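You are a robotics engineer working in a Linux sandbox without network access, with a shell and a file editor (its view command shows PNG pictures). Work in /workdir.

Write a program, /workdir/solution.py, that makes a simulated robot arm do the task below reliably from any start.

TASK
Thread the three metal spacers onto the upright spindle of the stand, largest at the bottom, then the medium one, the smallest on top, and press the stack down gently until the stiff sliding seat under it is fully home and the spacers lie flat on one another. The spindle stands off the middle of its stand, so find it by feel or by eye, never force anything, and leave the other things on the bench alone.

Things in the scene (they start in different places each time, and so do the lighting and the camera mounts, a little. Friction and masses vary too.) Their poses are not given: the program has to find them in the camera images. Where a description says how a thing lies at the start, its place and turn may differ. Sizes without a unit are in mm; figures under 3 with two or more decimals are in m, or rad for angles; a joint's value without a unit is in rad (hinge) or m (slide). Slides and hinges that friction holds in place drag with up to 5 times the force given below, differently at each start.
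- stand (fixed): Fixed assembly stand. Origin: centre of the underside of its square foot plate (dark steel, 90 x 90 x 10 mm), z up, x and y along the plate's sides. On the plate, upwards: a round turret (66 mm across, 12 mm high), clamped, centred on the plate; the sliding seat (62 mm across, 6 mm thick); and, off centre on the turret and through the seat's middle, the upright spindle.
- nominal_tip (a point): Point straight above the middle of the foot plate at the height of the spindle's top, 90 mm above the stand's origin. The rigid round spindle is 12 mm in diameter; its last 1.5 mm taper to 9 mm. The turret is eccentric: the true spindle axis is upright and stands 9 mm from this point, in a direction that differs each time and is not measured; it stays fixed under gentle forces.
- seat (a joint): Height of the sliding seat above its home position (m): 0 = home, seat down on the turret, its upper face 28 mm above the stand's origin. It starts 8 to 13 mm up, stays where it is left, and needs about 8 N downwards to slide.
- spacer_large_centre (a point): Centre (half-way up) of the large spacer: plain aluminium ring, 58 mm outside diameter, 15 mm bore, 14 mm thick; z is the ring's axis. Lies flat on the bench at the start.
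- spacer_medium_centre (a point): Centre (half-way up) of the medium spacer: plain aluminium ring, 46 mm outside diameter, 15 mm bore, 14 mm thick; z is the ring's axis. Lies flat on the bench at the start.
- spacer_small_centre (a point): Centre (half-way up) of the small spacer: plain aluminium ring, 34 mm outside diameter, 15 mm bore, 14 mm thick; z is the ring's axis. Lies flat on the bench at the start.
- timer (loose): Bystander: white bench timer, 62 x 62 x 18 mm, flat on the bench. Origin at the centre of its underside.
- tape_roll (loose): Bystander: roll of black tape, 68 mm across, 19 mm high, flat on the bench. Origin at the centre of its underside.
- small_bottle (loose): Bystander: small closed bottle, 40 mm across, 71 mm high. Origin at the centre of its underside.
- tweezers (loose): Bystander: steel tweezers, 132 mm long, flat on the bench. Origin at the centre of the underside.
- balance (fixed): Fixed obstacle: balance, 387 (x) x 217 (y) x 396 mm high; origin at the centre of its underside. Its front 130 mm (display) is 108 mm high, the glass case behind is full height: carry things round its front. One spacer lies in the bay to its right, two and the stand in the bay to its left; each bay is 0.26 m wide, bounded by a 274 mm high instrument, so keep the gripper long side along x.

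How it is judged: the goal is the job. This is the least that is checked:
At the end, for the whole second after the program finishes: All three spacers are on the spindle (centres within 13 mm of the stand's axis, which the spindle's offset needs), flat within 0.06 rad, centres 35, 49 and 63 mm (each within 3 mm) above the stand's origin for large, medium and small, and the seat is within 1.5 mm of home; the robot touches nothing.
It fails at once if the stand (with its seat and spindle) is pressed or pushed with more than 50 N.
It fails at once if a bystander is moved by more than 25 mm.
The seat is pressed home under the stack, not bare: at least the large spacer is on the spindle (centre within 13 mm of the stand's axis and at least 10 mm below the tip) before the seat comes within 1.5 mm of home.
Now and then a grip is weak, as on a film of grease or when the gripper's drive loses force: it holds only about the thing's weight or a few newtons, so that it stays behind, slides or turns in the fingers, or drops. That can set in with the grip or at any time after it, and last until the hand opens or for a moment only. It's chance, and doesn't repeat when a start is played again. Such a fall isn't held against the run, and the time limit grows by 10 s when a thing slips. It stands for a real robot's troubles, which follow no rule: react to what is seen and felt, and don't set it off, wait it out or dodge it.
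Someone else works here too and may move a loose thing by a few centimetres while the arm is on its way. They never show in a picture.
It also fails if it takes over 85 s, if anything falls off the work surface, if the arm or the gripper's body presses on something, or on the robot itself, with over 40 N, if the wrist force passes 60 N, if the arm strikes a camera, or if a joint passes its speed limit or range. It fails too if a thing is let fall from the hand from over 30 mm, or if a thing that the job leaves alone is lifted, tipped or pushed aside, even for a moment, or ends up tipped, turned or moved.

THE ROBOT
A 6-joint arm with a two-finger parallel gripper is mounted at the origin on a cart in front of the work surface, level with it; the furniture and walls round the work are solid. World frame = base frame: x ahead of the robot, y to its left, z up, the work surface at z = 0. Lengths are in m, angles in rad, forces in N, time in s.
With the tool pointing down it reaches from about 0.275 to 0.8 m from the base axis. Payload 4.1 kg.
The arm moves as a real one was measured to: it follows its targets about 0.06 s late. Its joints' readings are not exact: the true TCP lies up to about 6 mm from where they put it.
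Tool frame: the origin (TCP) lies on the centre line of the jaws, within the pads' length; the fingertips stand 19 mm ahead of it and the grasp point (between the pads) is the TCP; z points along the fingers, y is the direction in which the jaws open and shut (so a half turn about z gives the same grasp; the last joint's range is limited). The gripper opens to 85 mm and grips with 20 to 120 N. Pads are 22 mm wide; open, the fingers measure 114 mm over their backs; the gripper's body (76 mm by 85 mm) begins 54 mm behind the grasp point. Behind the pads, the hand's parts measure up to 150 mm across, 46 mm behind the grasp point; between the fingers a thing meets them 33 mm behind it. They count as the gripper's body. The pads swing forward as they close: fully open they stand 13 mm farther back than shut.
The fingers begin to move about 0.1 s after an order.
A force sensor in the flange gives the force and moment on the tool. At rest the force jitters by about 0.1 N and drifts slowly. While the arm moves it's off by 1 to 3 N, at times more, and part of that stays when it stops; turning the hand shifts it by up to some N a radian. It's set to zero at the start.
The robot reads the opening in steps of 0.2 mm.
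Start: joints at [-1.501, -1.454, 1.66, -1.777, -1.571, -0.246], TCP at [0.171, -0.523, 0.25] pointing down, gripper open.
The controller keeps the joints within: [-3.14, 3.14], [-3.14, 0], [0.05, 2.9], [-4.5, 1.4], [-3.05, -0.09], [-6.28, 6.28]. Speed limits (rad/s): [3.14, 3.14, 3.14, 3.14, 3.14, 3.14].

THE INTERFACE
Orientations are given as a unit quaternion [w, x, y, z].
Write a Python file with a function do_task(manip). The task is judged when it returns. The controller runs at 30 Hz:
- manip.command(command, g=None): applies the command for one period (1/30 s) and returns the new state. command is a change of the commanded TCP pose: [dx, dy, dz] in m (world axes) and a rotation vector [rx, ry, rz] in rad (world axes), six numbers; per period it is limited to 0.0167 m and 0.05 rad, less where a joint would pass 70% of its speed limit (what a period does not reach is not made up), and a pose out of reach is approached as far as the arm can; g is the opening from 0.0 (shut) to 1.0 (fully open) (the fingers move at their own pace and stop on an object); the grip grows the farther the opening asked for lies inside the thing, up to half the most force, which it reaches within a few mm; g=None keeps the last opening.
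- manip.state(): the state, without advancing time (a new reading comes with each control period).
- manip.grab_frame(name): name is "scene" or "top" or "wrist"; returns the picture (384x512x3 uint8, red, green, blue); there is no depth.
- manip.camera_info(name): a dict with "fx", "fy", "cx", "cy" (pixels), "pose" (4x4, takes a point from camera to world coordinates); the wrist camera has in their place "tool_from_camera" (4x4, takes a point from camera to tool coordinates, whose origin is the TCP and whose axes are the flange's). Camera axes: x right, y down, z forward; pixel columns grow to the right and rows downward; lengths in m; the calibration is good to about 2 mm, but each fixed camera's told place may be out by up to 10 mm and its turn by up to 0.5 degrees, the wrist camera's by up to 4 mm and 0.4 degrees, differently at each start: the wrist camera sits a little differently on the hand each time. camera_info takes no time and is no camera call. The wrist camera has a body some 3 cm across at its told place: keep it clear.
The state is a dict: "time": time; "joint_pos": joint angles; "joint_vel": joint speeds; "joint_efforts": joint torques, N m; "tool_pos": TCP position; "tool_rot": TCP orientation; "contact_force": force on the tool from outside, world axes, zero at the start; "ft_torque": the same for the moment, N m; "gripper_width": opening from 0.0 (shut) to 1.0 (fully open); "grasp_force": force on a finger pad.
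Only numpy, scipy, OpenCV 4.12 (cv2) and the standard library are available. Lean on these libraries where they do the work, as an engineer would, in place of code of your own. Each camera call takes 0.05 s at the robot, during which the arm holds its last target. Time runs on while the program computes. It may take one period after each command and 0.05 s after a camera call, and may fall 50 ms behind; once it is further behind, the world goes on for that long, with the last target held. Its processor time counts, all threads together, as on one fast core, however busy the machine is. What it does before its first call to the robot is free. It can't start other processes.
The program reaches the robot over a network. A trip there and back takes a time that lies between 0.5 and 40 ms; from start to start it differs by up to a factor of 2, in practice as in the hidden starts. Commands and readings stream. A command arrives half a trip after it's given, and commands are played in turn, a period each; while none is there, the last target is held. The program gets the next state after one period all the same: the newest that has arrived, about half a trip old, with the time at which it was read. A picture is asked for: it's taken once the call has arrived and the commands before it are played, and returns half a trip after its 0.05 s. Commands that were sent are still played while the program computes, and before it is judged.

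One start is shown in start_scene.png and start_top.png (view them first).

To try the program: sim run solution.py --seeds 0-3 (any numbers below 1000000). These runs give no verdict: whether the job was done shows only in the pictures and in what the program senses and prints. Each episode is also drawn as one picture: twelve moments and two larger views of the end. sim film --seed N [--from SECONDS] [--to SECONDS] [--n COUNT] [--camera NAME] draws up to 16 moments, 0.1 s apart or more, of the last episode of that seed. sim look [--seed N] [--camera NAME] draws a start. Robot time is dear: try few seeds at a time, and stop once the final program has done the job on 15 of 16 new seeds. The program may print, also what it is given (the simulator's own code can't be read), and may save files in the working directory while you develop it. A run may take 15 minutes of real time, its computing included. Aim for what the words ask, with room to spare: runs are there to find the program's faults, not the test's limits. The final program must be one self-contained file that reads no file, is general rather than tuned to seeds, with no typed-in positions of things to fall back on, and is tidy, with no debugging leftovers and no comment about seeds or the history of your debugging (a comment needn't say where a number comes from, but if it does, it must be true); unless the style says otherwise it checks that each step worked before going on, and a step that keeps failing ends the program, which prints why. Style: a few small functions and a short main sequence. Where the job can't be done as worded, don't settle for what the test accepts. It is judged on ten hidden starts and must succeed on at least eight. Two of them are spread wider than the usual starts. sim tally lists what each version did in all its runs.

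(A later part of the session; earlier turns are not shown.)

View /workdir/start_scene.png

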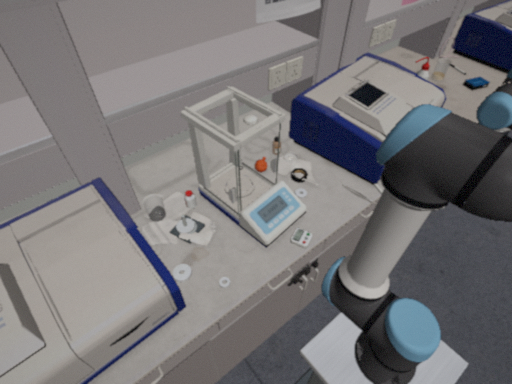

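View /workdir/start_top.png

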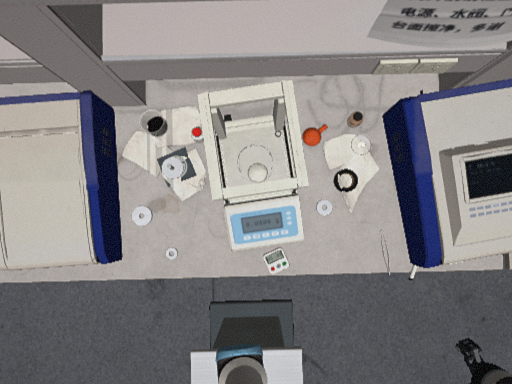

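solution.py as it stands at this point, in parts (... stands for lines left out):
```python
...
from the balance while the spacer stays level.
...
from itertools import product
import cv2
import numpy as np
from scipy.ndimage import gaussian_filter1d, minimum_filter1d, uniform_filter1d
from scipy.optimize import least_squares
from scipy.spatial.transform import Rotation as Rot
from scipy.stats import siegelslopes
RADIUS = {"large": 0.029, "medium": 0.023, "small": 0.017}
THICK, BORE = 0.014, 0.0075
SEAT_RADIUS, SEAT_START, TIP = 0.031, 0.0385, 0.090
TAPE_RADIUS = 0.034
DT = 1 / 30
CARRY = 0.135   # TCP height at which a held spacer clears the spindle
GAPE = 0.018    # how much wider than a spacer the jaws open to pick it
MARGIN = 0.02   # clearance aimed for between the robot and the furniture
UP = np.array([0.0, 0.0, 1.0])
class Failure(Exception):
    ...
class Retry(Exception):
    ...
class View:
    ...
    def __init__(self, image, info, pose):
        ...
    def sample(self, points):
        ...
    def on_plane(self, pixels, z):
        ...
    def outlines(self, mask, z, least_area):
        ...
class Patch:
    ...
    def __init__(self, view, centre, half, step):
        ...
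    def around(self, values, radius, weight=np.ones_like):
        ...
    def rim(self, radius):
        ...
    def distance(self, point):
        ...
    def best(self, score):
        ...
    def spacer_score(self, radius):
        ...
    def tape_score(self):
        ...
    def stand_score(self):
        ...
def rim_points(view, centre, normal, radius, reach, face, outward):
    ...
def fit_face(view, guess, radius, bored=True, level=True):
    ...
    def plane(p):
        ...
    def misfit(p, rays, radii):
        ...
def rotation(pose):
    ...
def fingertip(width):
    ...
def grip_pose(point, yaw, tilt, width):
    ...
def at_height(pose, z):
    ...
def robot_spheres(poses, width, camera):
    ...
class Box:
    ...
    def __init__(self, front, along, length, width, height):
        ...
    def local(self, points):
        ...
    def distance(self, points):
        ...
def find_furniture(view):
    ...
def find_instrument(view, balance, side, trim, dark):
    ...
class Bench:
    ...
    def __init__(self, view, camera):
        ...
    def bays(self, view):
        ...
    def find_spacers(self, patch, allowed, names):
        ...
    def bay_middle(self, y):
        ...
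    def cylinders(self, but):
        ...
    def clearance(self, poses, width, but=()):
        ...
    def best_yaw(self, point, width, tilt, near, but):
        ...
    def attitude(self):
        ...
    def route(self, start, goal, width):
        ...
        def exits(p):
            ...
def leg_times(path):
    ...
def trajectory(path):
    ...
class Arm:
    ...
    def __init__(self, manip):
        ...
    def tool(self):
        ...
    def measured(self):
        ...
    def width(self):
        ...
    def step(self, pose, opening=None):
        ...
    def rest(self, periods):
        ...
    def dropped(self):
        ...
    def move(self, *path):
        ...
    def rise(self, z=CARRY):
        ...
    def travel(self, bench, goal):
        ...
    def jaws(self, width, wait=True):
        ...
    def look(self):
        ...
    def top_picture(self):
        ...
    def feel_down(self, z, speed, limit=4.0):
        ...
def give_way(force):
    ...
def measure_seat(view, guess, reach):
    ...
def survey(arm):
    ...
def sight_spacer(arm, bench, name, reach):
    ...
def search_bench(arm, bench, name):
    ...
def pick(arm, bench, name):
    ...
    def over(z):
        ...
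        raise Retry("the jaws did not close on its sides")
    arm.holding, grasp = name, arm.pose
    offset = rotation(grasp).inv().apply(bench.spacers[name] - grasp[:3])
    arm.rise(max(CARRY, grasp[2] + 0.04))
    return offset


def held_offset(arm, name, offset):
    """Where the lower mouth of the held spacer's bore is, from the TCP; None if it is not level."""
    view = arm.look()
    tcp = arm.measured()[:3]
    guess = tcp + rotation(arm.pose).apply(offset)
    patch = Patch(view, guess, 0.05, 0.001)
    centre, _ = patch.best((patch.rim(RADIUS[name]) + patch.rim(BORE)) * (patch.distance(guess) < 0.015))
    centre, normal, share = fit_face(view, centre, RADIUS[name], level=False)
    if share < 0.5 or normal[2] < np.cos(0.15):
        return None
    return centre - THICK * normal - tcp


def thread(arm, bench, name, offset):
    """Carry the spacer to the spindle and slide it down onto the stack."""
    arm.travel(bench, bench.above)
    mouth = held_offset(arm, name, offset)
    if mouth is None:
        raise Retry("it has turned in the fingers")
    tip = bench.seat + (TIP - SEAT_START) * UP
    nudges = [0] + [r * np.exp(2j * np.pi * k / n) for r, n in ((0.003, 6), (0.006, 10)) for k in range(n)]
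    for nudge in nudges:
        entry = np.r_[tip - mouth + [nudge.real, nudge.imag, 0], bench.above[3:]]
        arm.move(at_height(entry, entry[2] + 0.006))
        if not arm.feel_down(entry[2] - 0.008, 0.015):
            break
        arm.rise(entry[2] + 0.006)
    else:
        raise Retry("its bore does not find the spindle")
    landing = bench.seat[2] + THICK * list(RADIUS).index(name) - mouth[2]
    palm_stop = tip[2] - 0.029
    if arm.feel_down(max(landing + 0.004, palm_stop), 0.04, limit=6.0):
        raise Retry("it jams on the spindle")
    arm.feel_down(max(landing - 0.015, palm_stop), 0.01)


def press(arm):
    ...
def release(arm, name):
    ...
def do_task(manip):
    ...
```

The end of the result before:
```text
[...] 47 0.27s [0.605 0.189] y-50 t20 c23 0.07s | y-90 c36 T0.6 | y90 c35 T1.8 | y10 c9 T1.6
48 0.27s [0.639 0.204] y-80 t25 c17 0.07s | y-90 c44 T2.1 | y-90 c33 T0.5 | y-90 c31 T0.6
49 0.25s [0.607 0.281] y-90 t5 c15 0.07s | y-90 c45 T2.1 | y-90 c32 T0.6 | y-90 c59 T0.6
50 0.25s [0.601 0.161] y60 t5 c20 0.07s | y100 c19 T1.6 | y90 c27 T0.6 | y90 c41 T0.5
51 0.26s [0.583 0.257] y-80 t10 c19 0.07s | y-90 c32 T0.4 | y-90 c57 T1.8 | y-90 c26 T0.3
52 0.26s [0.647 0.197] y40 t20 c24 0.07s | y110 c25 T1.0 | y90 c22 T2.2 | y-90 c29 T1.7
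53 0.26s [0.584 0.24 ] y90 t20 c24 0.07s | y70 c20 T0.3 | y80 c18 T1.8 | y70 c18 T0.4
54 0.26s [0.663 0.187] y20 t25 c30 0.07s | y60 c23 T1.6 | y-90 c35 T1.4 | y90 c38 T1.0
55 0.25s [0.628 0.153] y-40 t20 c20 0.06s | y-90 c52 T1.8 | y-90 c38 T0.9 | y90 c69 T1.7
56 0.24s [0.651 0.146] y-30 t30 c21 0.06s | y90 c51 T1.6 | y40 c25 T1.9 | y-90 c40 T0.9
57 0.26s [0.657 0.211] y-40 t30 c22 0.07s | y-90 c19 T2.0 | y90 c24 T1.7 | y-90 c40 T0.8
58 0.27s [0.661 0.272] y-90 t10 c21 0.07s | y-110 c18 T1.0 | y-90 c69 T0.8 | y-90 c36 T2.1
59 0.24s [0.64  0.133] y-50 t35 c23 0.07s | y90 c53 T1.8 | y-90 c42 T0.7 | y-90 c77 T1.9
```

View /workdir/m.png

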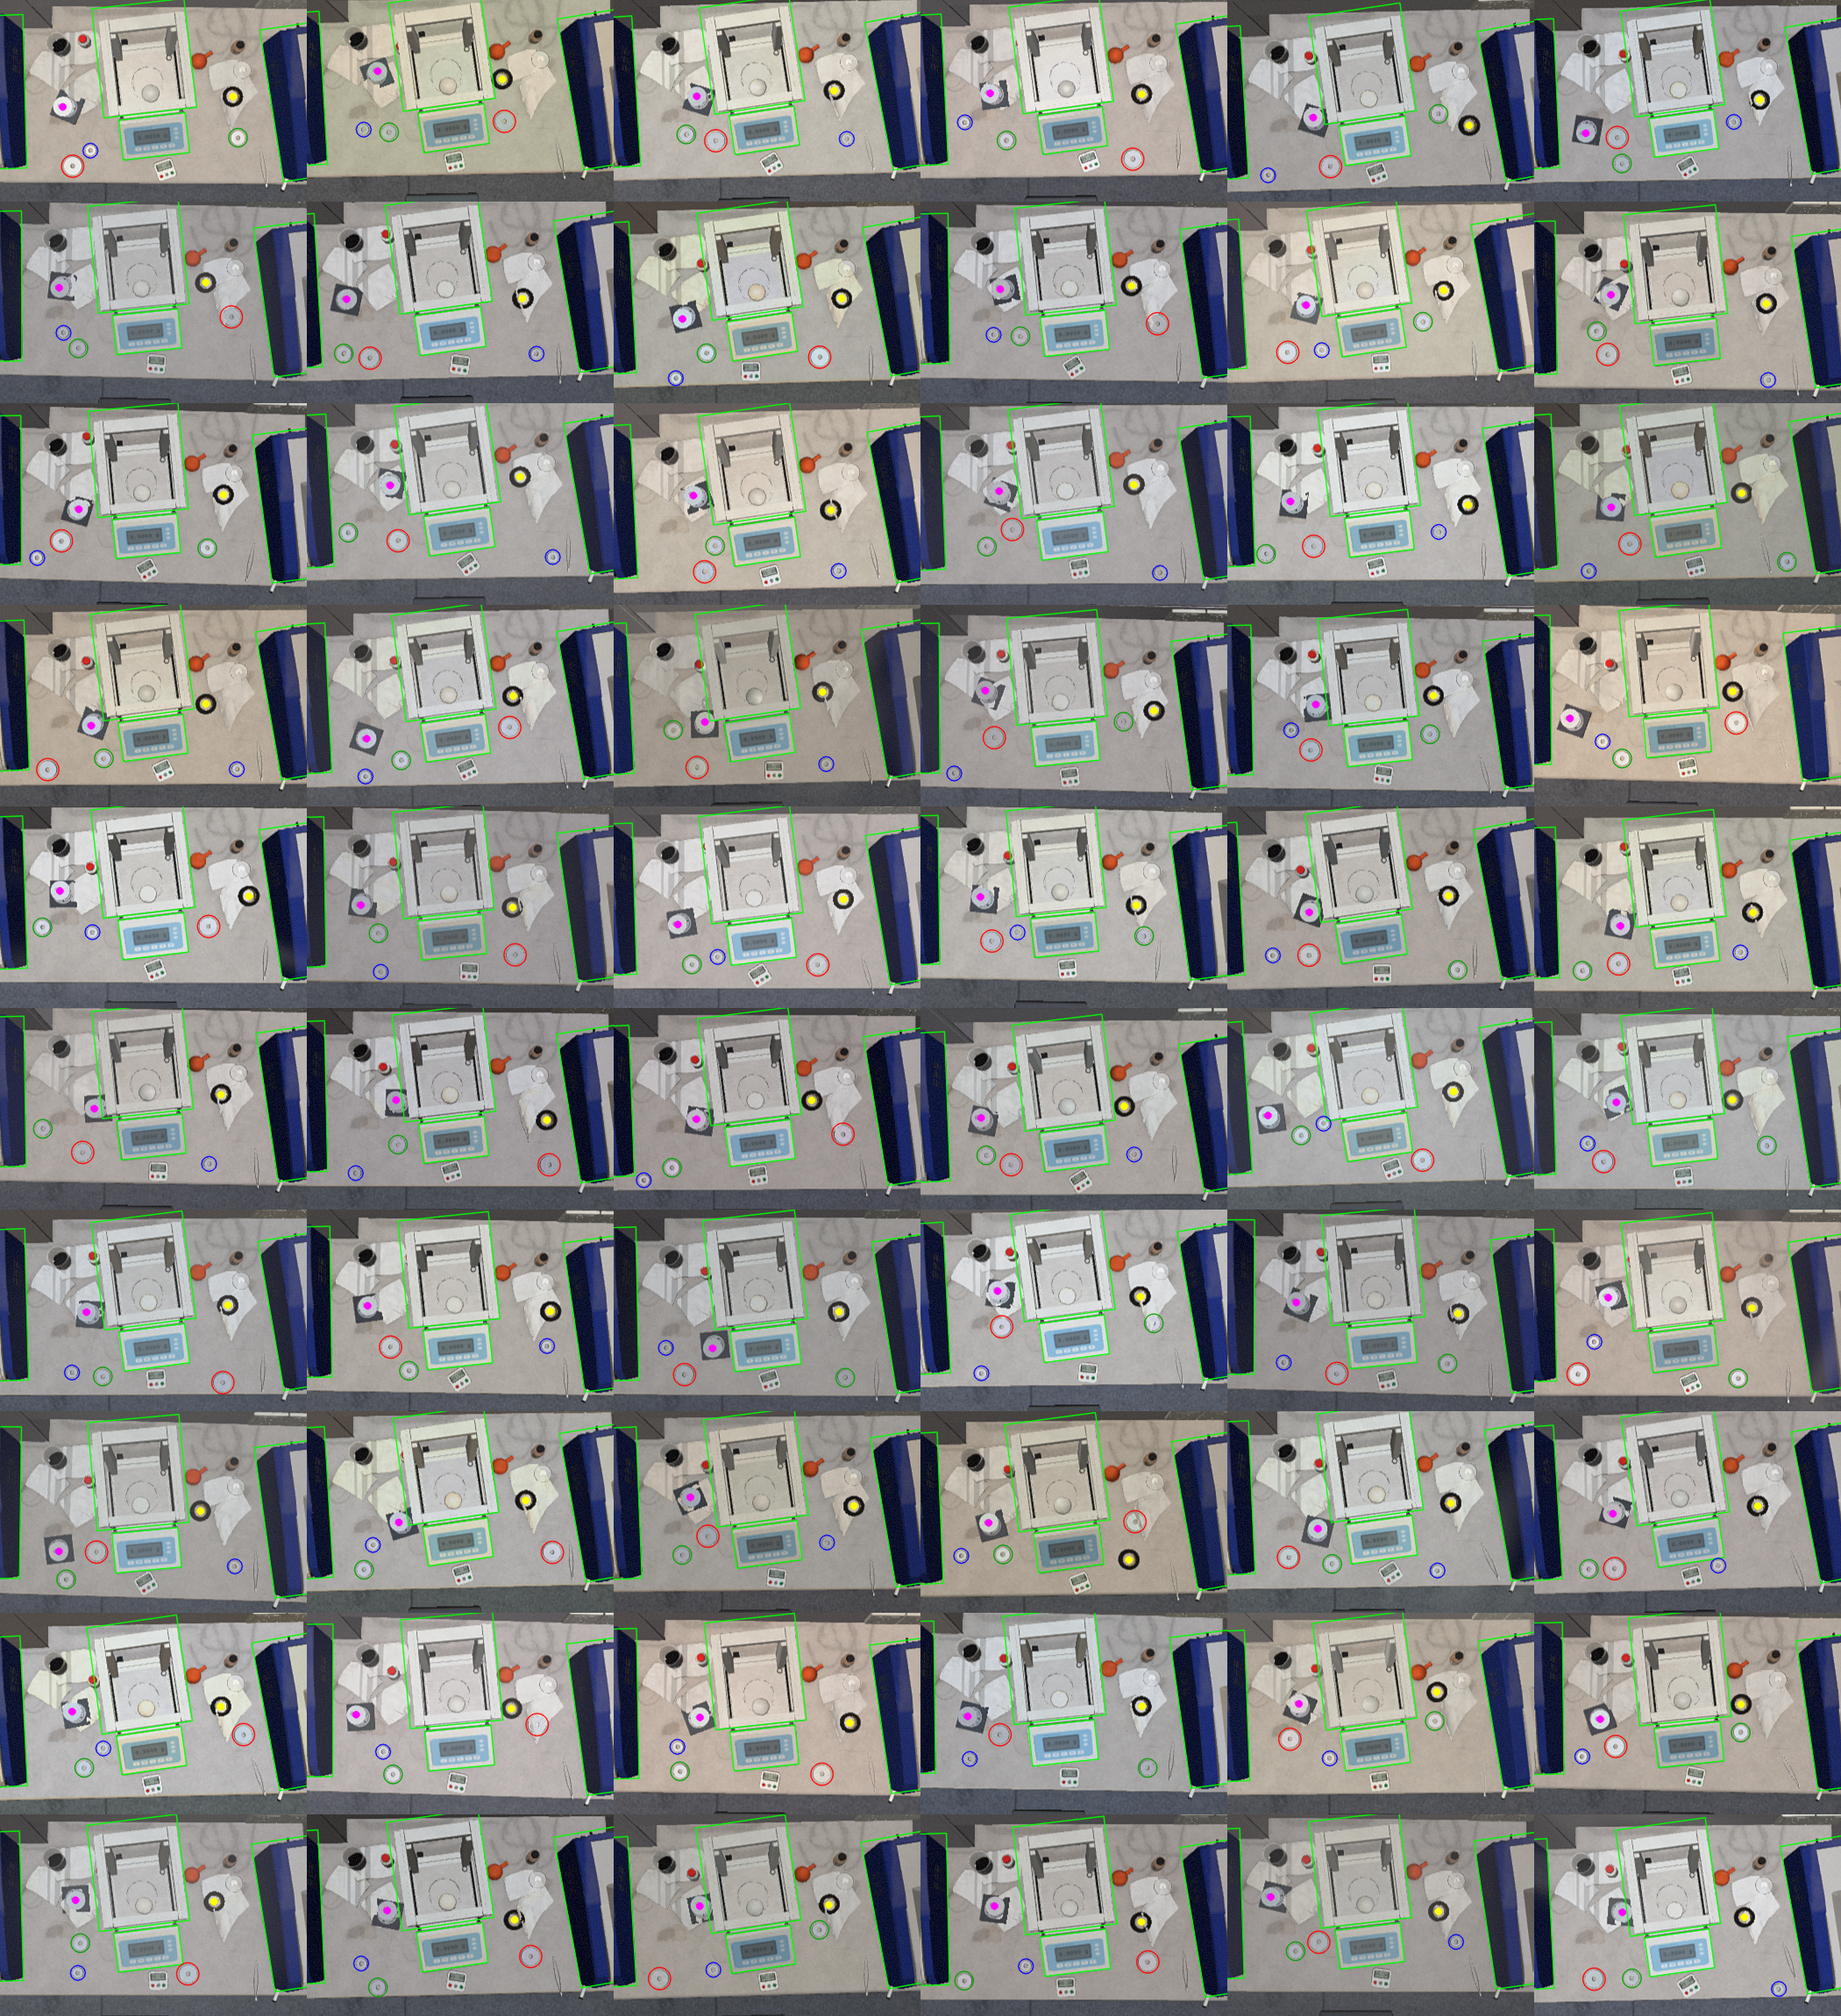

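```bash
cd /workdir; cat > tail.py <<'E'

# ---- development wrapper
import pickle, time, traceback, os
np.set_printoptions(precision=4,suppress=True,linewidth=200)
_L=dict(log=[],shots=[],fits=[],marks=[]); _M=[None]
class _P:
    def __init__(s,m): s.m=m; s.p=np.array(m.state()['tool_pos'])
    def state(s): return s.m.state()
    def camera_info(s,n): return s.m.camera_info(n)
    def command(s,c,g=None):
        st=s.m.command(c,g); s.p=s.p+c[:3]; _L['log'].append((s.p,st)); return st
    def grab_frame(s,n):
        im=s.m.grab_frame(n); _L['shots'].append((n,im,s.m.state())); return im
def _t(): return _L['log'][-1][1]['time'] if _L['log'] else 0
def _wrap(owner,name,show=True):
    f=owner[name] if isinstance(owner,dict) else getattr(owner,name)
    def g(*a,**k):
        t=_t(); i=len(_L['log'])
        try: r=f(*a,**k)
        finally: _L['marks'].append((name,i,len(_L['log'])))
        if name=='fit_face': _L['fits'].append((len(_L['shots'])-1,a[0].rot,a[0].eye,a[1],a[2],r))
        if show: print(f'{t:.1f}-{_t():.1f}',name,*( [np.round(x,4) for x in r] if isinstance(r,tuple) else [r]), a[0].pose[:3] if name=='feel_down' else '')
        return r
    if isinstance(owner,dict): owner[name]=g
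    else: setattr(owner,name,g)
for n in ('fit_face','held_offset','press'): _wrap(globals(),n)
_wrap(Arm,'feel_down'); _wrap(Bench,'attitude')
_do=do_task
def do_task(m):
    try: _do(_P(m))
    except Exception: print(traceback.format_exc()[-700:])
    finally:
        _L['info']={n:m.camera_info(n) for n in ('top','wrist')}
        k=len([f for f in os.listdir('d') if f.startswith('r')]); pickle.dump(_L,open(f'd/r{k}.pkl','wb')); print('log',k)
E
cat > show.py <<'E'
import pickle,cv2,numpy as np,sys
from scipy.spatial.transform import Rotation as Rot
D=pickle.load(open(f'd/r{sys.argv[1]}.pkl','rb'));K=D['info']['wrist'];ims=[]
for i,(n,im,s) in enumerate(D['shots']):
    if n!='wrist' and (i==0 or D['shots'][i-1][0]!='wrist'): continue
    im=im[...,::-1].copy()
    for j,rot,eye,g,r,res in D['fits']:
        if j==i:
            a=np.linspace(0,6.28,40);P=res[0]+r*Rot.from_rotvec(np.cross([0,0,1],res[1])).apply(np.c_[np.cos(a),np.sin(a),0*a]);c=(P-eye)@rot
            for p in c[:,:2]/c[:,2:]*[K['fx'],K['fy']]+[K['cx'],K['cy']]: cv2.circle(im,tuple((p*8).round().astype(int)),8,(0,0,255),-1,cv2.LINE_AA,3)
    cv2.putText(im,'%.1f'%s['time'],(5,20),0,.7,(0,255,255),2);ims.append(im)
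while len(ims)%4: ims.append(ims[0]*0)
cv2.imwrite('m.png',cv2.resize(np.vstack([np.hstack(ims[i:i+4]) for i in range(0,len(ims),4)]),None,fx=.8,fy=.8,interpolation=cv2.INTER_AREA))
E
cat > tr.py <<'E'
import pickle,numpy as np,sys
np.set_printoptions(precision=2,suppress=True,linewidth=200)
D=pickle.load(open(f'd/r{sys.argv[1]}.pkl','rb'));a,b,k=float(sys.argv[2]),float(sys.argv[3]),int(sys.argv[4])
for p,s in [x for x in D['log'] if a<=x[1]['time']<=b][::k]: print('%.2f'%s['time'],'%.2f'%(p[2]*1e3),s['tool_pos']*1e3,s['contact_force'],'w%.1f g%.0f'%(s['gripper_width']*85,s['grasp_force']))
E
cat solution.py tail.py > dev.py; sim run dev.py --seeds 0; python3 show.py 0
```

View /workdir/m.png

```text
seed 0: ran (48.14 s, 0.72 s of it while the program computed)
  peaks (forces smoothed over 0.04 s; joint_speed as a share of its limit): {'wrist_N': 37.55, 'joint_speed': 0.48}
  printed:
    3.5-3.5 fit_face [0.5986 0.2313 0.0402] [0. 0. 1.] 1.0 
    3.5-3.5 attitude -1.5708 0.2618 
    5.8-5.8 fit_face [0.6003 0.2358 0.0397] [0. 0. 1.] 0.9903 
    6.8-6.8 fit_face [0.4108 0.205  0.0081] [0. 0. 1.] 0.7851 
    7.7-7.7 fit_face [0.411  0.2049 0.0114] [0. 0. 1.] 0.7934 
    8.2-8.9 feel_down True [0.411  0.2056 0.0111]
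    11.3-11.3 fit_face [0.5963 0.2314 0.1269] [-0.0134 -0.0212  0.9997] 0.7934 
    11.2-11.3 held_offset [-0.0022 -0.0009 -0.022 ] 
    11.7-12.9 feel_down False [0.6025 0.2367 0.1049]
    12.9-14.1 feel_down False [0.6025 0.2367 0.0648]
    14.1-14.5 feel_down False [0.6025 0.2367 0.0622]
    18.1-18.1 fit_face [ 0.5081 -0.3255  0.0063] [0. 0. 1.] 0.7327 
    18.9-18.9 fit_face [ 0.5081 -0.3264  0.0102] [0. 0. 1.] 0.7525 
    19.4-19.9 feel_down True [ 0.5081 -0.3251  0.0148]
    23.7-23.7 fit_face [0.5965 0.2307 0.1242] [-0.0015 -0.0096  1.    ] 0.6733 
    23.6-23.7 held_offset [-0.0021 -0.0018 -0.0247] 
    24.1-25.3 feel_down False [0.6024 0.2376 0.1076]
    25.3-26.1 feel_down False [0.6024 0.2376 0.0822]
    26.1-27.0 feel_down True [0.6024 0.2376 0.0764]
    29.0-29.0 fit_face [0.4616 0.1493 0.0034] [0. 0. 1.] 0.679 
    29.9-29.9 fit_face [0.4621 0.1493 0.0083] [0. 0. 1.] 0.6914 
    30.3-30.8 feel_down True [0.4621 0.151  0.0174]
    33.2-33.2 fit_face [0.5966 0.2305 0.1203] [-0.0222 -0.0289  0.9993] 0.6296 
    33.1-33.2 held_offset [-0.0017 -0.0017 -0.0285] 
    33.6-34.8 feel_down False [0.602  0.2375 0.1115]
    34.8-35.3 feel_down False [0.602  0.2375 0.0994]
    35.3-36.3 feel_down True [0.602  0.2375 0.0919]
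    36.3-45.8 press None 
    log 0
seed 0 drawn, picture: /workdir/pics/film_3_0.png
1 run
```

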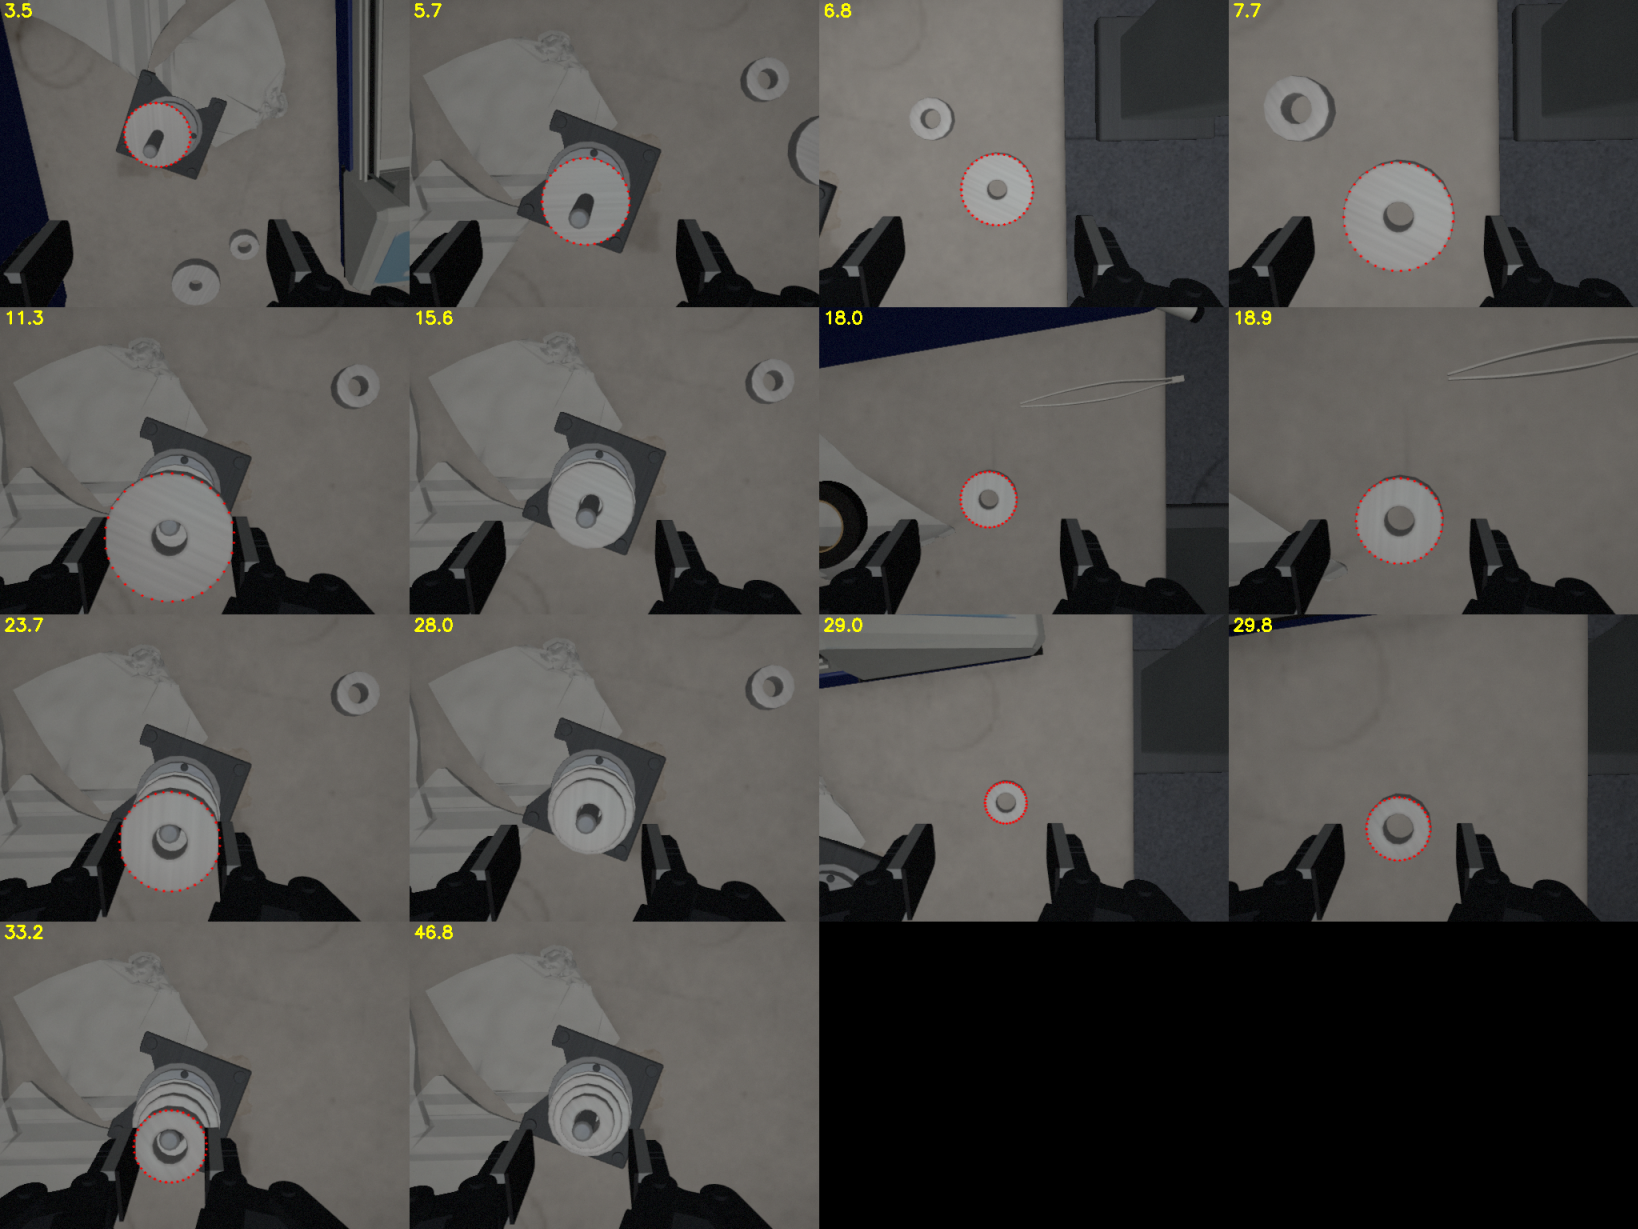

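```bash
cd /workdir; cat > t3.py <<'E'
from solution import *
import pickle
np.set_printoptions(precision=2,suppress=True,linewidth=200)
D=pickle.load(open('d/r0.pkl','rb'));K=D['info']['wrist'];F=D['fits']
for k in (3,6,9):
    j,rot,eye,g,r,res=F[k];T=np.eye(4);T[:3,:3]=rot;T[:3,3]=eye;v=View(D['shots'][j][1],K,T)
    e0,c0=F[k-1][2],F[k-1][5][0];c=res[0]
    print('scale',(e0[2]-eye[2])/((e0[2]-c0[2])-(eye[2]-c[2])))
    face=v.sample((c+[r-.005,0,0])[None,None])[0,0]
    for rr,sd in((r,1),(BORE,-1)):
        d=np.linalg.norm(rim_points(v,c,UP,rr,.002,face,sd)-c,axis=1)*1e3;print(np.median(d),d[:25])
j=F[4][0];cv2.imwrite('m.png',np.hstack([cv2.resize(np.clip(D['shots'][j][1][y:y+190,x:x+190,::-1]*1.6,0,255).astype('u1'),None,fx=3.3,fy=3.3,interpolation=2) for j,y,x in((F[4][0],190,115),(F[10][0],170,115),(-1,140,130))]))
E
python3 t3.py; python3 tr.py 0 8.6 10.2 1;echo; python3 tr.py 0 26.7 27.4 1; echo; python3 tr.py 0 36 46.3 5
```

View /workdir/m.png

```text
scale 0.9651492463995855
28.999999999999993 [28.8 29.  29.2 29.1 29.  28.9 29.  29.3 29.  28.9 29.  29.1 29.4 29.2 29.  28.9 29.  29.2 29.1 29.  29.  29.1 29.3 29.2 28.9]
8.100000000000012 [8.1 8.  8.  8.1 8.1 8.1 8.1 8.1 8.  8.  8.1 8.  8.1 8.2 8.3 8.2 8.2 8.3 8.1 8.2 8.3 8.2 8.2 8.1 8.1]
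scale 0.9588157744974838
23.000000000000004 [23.  22.7 22.9 23.  23.2 22.9 23.  23.  23.2 23.1 22.9 23.  23.1 23.1 22.9 22.9 23.1 23.3 23.1 22.9 23.  23.1 23.1 22.9 22.9]
8.199999999999976 [8.1 8.1 8.  8.1 8.2 8.1 8.2 8.2 8.2 8.1 8.1 8.  8.2 8.4 8.2 8.2 8.3 8.2 8.2 8.3 8.3 8.2 8.2 8.1 8. ]
scale 0.9474926728341662
16.900000000000013 [16.9 16.8 16.9 17.2 17.1 16.8 16.9 17.3 17.  16.9 17.  17.2 17.1 16.9 17.  17.3 17.  16.9 16.8 17.1 16.9 16.8 16.8 17.1 16.9]
8.299999999999999 [8.2 8.2 8.2 8.3 8.1 8.4 8.1 8.2 8.1 8.  8.1 8.  8.3 8.3 8.3 8.2 8.3 8.3 8.3 8.5 8.3 8.5 8.3 8.3 8.2]
8.61 13.62 [411.07 205.58  14.5 ] [ 1.76 -1.33 -1.63] w75.9 g0
8.64 13.12 [411.05 205.6   13.95] [ 1.61 -1.38 -1.4 ] w75.9 g0
8.68 12.62 [411.06 205.58  13.48] [ 1.77 -1.19 -1.58] w75.9 g0
8.71 12.12 [411.06 205.59  12.97] [ 1.83 -1.28 -1.07] w75.9 g0
8.74 11.62 [411.07 205.6   12.49] [ 1.97 -1.01 -1.21] w75.9 g0
8.78 11.12 [411.05 205.59  11.96] [ 2.56 -1.02 -1.47] w75.9 g0
8.81 10.62 [411.08 205.59  11.49] [ 1.28 -0.92  3.18] w75.9 g2
8.84 10.12 [411.14 205.6   11.13] [-2.59 -0.88 14.02] w76.1 g8
8.88 11.13 [411.23 205.6   10.92] [-6.02 -1.06 22.15] w76.1 g12
8.91 11.40 [411.17 205.6   11.17] [-2.7  -1.51 10.46] w76.1 g6
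8.94 11.94 [411.13 205.6   11.47] [ 0.13 -1.4   2.83] w76.1 g2
8.97 12.76 [411.09 205.62  11.82] [ 1.5  -1.64 -1.03] w75.9 g0
9.01 13.57 [411.03 205.62  12.33] [ 1.66 -1.11 -1.42] w75.9 g0
9.04 14.38 [411.   205.59  13.03] [ 1.52 -1.21 -1.42] w75.9 g0
9.07 15.20 [411.04 205.6   13.83] [ 1.58 -1.39 -1.45] w75.9 g0
9.11 16.01 [411.04 205.61  14.65] [ 1.42 -1.24 -1.73] w75.9 g0
9.14 16.82 [411.04 205.58  15.45] [ 1.97 -0.85 -1.4 ] w75.9 g0
9.18 17.64 [411.09 205.58  16.29] [ 1.81 -0.97 -1.51] w75.9 g0
9.21 18.18 [411.04 205.6   17.08] [ 1.44 -1.47 -1.76] w75.9 g0
9.24 18.45 [411.08 205.62  17.79] [ 1.68 -0.92 -1.44] w75.9 g0
9.28 18.45 [411.1  205.62  18.27] [ 1.79 -0.8  -0.87] w75.9 g0
9.31 18.45 [411.13 205.61  18.49] [ 1.86 -1.22 -1.31] w75.9 g0
9.34 18.45 [411.13 205.64  18.54] [ 2.02 -0.87 -1.52] w75.9 g0
9.38 18.45 [411.12 205.61  18.55] [ 2.09 -0.86 -1.62] w73.7 g0
9.41 18.45 [411.1  205.59  18.52] [ 1.74 -0.86 -1.48] w69.1 g0
9.44 18.45 [411.06 205.61  18.48] [ 1.7  -0.9  -1.29] w64.4 g0
9.47 18.45 [411.11 205.6   18.51] [ 2.54 -1.32 -1.09] w59.7 g0
9.51 18.45 [411.23 205.62  18.68] [-6.7   0.04 35.67] w55.2 g59
9.54 18.45 [411.61 205.68  19.13] [-1.22 -0.9  12.68] w55.0 g61
9.57 18.45 [411.58 205.7   19.16] [-0.34 -0.63 12.61] w55.0 g60
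9.61 18.82 [411.57 205.7   19.17] [ 0.21 -0.58 11.89] w55.0 g60
9.64 19.93 [411.5  205.69  19.28] [ 3.62 -0.79  3.58] w54.8 g62
9.68 22.15 [411.25 205.65  19.67] [ 1.92 -1.5  -3.55] w54.8 g63
9.71 25.49 [410.91 205.53  20.87] [ 1.6  -1.14 -4.56] w54.8 g63
9.74 29.93 [410.77 205.5   23.25] [ 1.71 -0.94 -4.2 ] w54.8 g63
9.78 35.49 [410.7  205.47  26.8 ] [ 1.89 -0.91 -4.2 ] w54.8 g63
9.81 42.15 [410.69 205.46  31.55] [ 1.84 -1.2  -4.08] w54.8 g63
9.84 49.93 [410.69 205.47  37.43] [ 1.85 -0.66 -3.5 ] w54.8 g63
9.88 58.82 [410.69 205.47  44.41] [ 1.43 -0.77 -3.9 ] w54.8 g63
9.91 68.45 [410.7  205.47  52.52] [ 1.49 -0.23 -4.56] w54.8 g63
9.94 78.45 [410.76 205.49  61.59] [ 1.52 -0.1  -4.46] w54.8 g63
9.97 88.32 [410.84 205.52  71.32] [ 0.26 -0.24 -3.29] w54.8 g63
10.01 97.70 [410.97 205.57  81.3 ] [ 0.98  0.13 -3.82] w54.8 g63
10.04 106.20 [411.06 205.63  91.09] [ 1.92  0.01 -2.32] w54.8 g63
10.07 113.60 [411.17 205.65 100.27] [ 1.76  0.12 -1.85] w54.8 g63
10.11 119.88 [411.26 205.69 108.53] [ 2.09 -1.34 -1.55] w54.8 g63
10.14 125.05 [411.3  205.69 115.66] [ 2.05 -0.28 -2.2 ] w54.8 g63
10.18 129.11 [411.31 205.71 121.68] [ 1.6  -0.46 -1.32] w54.8 g63

26.71 78.21 [602.37 237.57  78.71] [ 1.69 -1.05 -2.32] w42.7 g61
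26.74 77.87 [602.38 237.56  78.36] [ 1.6  -1.14 -2.17] w42.7 g61
26.77 77.54 [602.37 237.56  78.03] [ 1.67 -1.13 -2.22] w42.7 g61
26.81 77.21 [602.38 237.58  77.72] [ 1.7  -1.31 -2.1 ] w42.7 g61
26.84 76.87 [602.35 237.61  77.36] [ 1.41 -1.26 -1.91] w42.7 g61
26.88 76.54 [602.38 237.55  77.04] [ 1.6  -1.19 -1.98] w42.7 g61
26.91 76.21 [602.36 237.58  76.71] [ 1.69 -0.86 -2.21] w42.7 g61
26.94 75.87 [602.42 237.58  76.47] [ 0.31 -0.8   3.82] w42.7 g61
26.98 75.54 [602.55 237.57  76.4 ] [-0.36 -1.    6.97] w42.7 g62
27.01 76.40 [602.66 237.6   76.39] [-0.3  -1.12  8.36] w42.7 g62
27.04 76.40 [602.58 237.59  76.52] [ 2.14 -1.2  -0.24] w42.7 g61
27.07 76.40 [602.5  237.58  76.54] [ 1.91 -0.94 -1.61] w42.7 g61
27.11 76.40 [602.5  237.6   76.55] [ 2.2  -0.78 -1.  ] w42.7 g61
27.14 76.40 [602.45 237.57  76.47] [ 1.89 -1.08 -2.1 ] w45.1 g3
27.18 76.40 [602.42 237.58  76.44] [ 1.9  -0.89 -1.34] w49.6 g0
27.21 76.40 [602.43 237.56  76.45] [ 1.68 -0.86 -1.39] w54.5 g0
27.24 76.40 [602.43 237.59  76.45] [ 1.87 -0.68 -1.33] w55.8 g0
27.27 76.40 [602.42 237.58  76.41] [ 2.03 -0.88 -1.37] w56.0 g0
27.31 76.40 [602.42 237.57  76.42] [ 1.9  -0.99 -1.52] w56.0 g0
27.34 76.77 [602.4  237.61  76.42] [ 2.07 -0.81 -1.43] w56.0 g0
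27.38 77.88 [602.36 237.55  76.54] [ 1.99 -0.85 -2.01] w56.0 g0

36.02 93.76 [601.99 237.47  94.31] [ 1.72 -1.34 -0.76] w30.7 g59
36.19 92.10 [601.98 237.47  92.64] [ 1.91 -0.77 -1.31] w30.7 g59
36.36 91.90 [602.15 237.46  91.98] [ 1.67 -1.   -0.64] w30.7 g59
36.52 91.83 [602.06 237.48  92.01] [ 1.91 -0.72 -0.39] w30.7 g59
36.69 91.50 [602.11 237.48  91.91] [ 0.88 -0.45  2.98] w30.7 g60
36.86 91.16 [602.23 237.47  91.88] [-0.01 -0.95  6.14] w30.7 g60
37.02 90.83 [602.32 237.48  91.79] [-0.25 -0.79  8.21] w30.7 g60
37.19 90.50 [602.34 237.5   91.52] [-0.19 -1.12  8.42] w30.7 g60
37.36 90.16 [602.33 237.49  91.19] [-0.17 -1.13  8.41] w30.7 g60
37.52 89.83 [602.32 237.46  90.82] [-0.3  -1.35  8.45] w30.7 g60
37.69 89.50 [602.34 237.49  90.51] [-0.34 -1.33  8.42] w30.7 g60
37.86 89.16 [602.32 237.48  90.17] [-0.57 -1.32  8.52] w30.7 g60
38.02 88.83 [602.32 237.48  89.81] [-0.6  -1.05  8.55] w30.7 g60
38.19 88.50 [602.33 237.49  89.51] [-0.21 -1.44  8.43] w30.7 g60
38.36 88.16 [602.35 237.48  89.19] [-0.14 -1.36  8.46] w30.7 g60
38.52 87.83 [602.32 237.48  88.83] [ 0.01 -1.17  8.48] w30.7 g60
38.69 87.50 [602.32 237.5   88.5 ] [-0.07 -1.11  8.1 ] w30.7 g60
38.86 87.16 [602.31 237.48  88.14] [-0.29 -1.12  8.38] w30.7 g60
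39.02 86.83 [602.33 237.48  87.85] [ 0.04 -0.91  8.33] w30.7 g60
39.19 86.50 [602.32 237.49  87.51] [-0.2  -0.69  8.17] w30.7 g60
39.36 86.16 [602.32 237.5   87.16] [-0.31 -0.57  8.36] w30.7 g60
39.52 85.83 [602.33 237.49  86.84] [-0.35 -0.78  8.41] w30.7 g60
39.69 85.50 [602.31 237.49  86.47] [-0.18 -0.8   8.37] w30.7 g60
39.86 85.16 [602.32 237.51  86.15] [-0.27 -0.62  8.57] w30.7 g60
40.02 84.83 [602.35 237.51  85.87] [-0.34 -0.68  8.21] w30.7 g60
40.19 84.50 [602.33 237.51  85.51] [ 0.01 -0.78  8.48] w30.7 g60
40.36 84.16 [602.33 237.48  85.16] [-0.19 -0.75  8.34] w30.7 g60
40.52 83.83 [602.34 237.49  84.84] [-0.25 -0.68  8.42] w30.7 g60
40.69 83.50 [602.32 237.51  84.49] [-0.28 -0.71  8.71] w30.7 g60
40.86 83.16 [602.36 237.49  84.22] [-0.38 -0.51  8.63] w30.7 g60
41.02 82.83 [602.33 237.5   83.83] [-0.54 -0.46  8.45] w30.7 g60
41.19 82.50 [602.32 237.48  83.5 ] [-0.29 -0.76  8.34] w30.7 g60
41.36 82.16 [602.34 237.51  83.17] [-0.37 -0.66  8.24] w30.7 g60
41.52 81.83 [602.33 237.49  82.83] [-0.33 -0.76  8.33] w30.7 g60
41.69 81.50 [602.35 237.49  82.51] [-0.4  -0.63  8.41] w30.7 g60
41.86 81.16 [602.34 237.49  82.18] [-0.55 -0.82  8.38] w30.7 g60
42.02 80.83 [602.35 237.49  81.86] [-0.19 -0.84  8.24] w30.7 g60
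42.19 80.50 [602.33 237.51  81.5 ] [ 0.03 -0.87  8.09] w30.7 g60
42.36 80.16 [602.34 237.49  81.16] [-0.14 -1.23  8.07] w30.7 g60
42.52 79.83 [602.35 237.49  80.87] [-0.23 -1.05  8.33] w30.7 g60
42.69 79.50 [602.34 237.49  80.52] [-0.06 -0.87  8.39] w30.7 g60
42.86 79.16 [602.36 237.51  80.19] [-0.07 -0.64  8.4 ] w30.7 g60
43.02 78.83 [602.35 237.47  79.82] [-0.11 -1.12  8.31] w30.7 g60
43.19 78.50 [602.34 237.5   79.48] [-0.1  -0.81  8.43] w30.7 g60
43.36 78.16 [602.38 237.48  79.26] [-0.87 -0.78 10.44] w30.7 g61
43.52 77.83 [602.44 237.51  79.16] [-1.45 -0.99 13.09] w30.7 g61
43.69 77.50 [602.49 237.5   79.1 ] [-1.98 -0.92 15.87] w30.7 g61
43.86 77.16 [602.46 237.51  79.03] [-2.44 -0.87 18.34] w30.7 g61
44.02 76.83 [602.41 237.5   78.94] [-2.15 -1.04 20.87] w30.7 g62
44.19 76.50 [602.38 237.51  78.89] [-2.35 -1.11 23.16] w30.7 g62
44.36 76.16 [602.35 237.51  78.79] [-2.66 -1.37 25.55] w30.7 g62
44.52 75.83 [602.28 237.53  78.73] [-2.47 -1.16 27.81] w30.7 g62
44.69 75.50 [602.23 237.52  78.62] [-2.58 -1.22 30.36] w30.7 g62
44.86 75.16 [602.19 237.53  78.56] [-2.67 -1.38 33.02] w30.7 g63
45.02 74.83 [602.13 237.52  78.47] [-2.34 -1.38 35.19] w30.7 g63
45.19 74.76 [602.13 237.54  78.48] [-2.43 -1.73 35.84] w30.7 g63
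45.36 74.76 [602.12 237.49  78.46] [-2.47 -1.43 35.91] w30.7 g63
45.52 75.43 [602.04 237.52  78.57] [-0.33 -1.5  30.25] w30.7 g62
45.69 76.54 [601.89 237.49  78.82] [ 4.61 -1.16 18.47] w30.7 g61
45.86 76.76 [601.77 237.47  78.89] [ 5.52 -0.49 15.91] w30.7 g61
46.02 76.76 [600.37 237.44  76.87] [ 1.76 -0.9  -1.73] w44.0 g0
46.19 83.80 [600.15 237.4   78.9 ] [ 1.63 -1.26 -3.07] w44.0 g0
```

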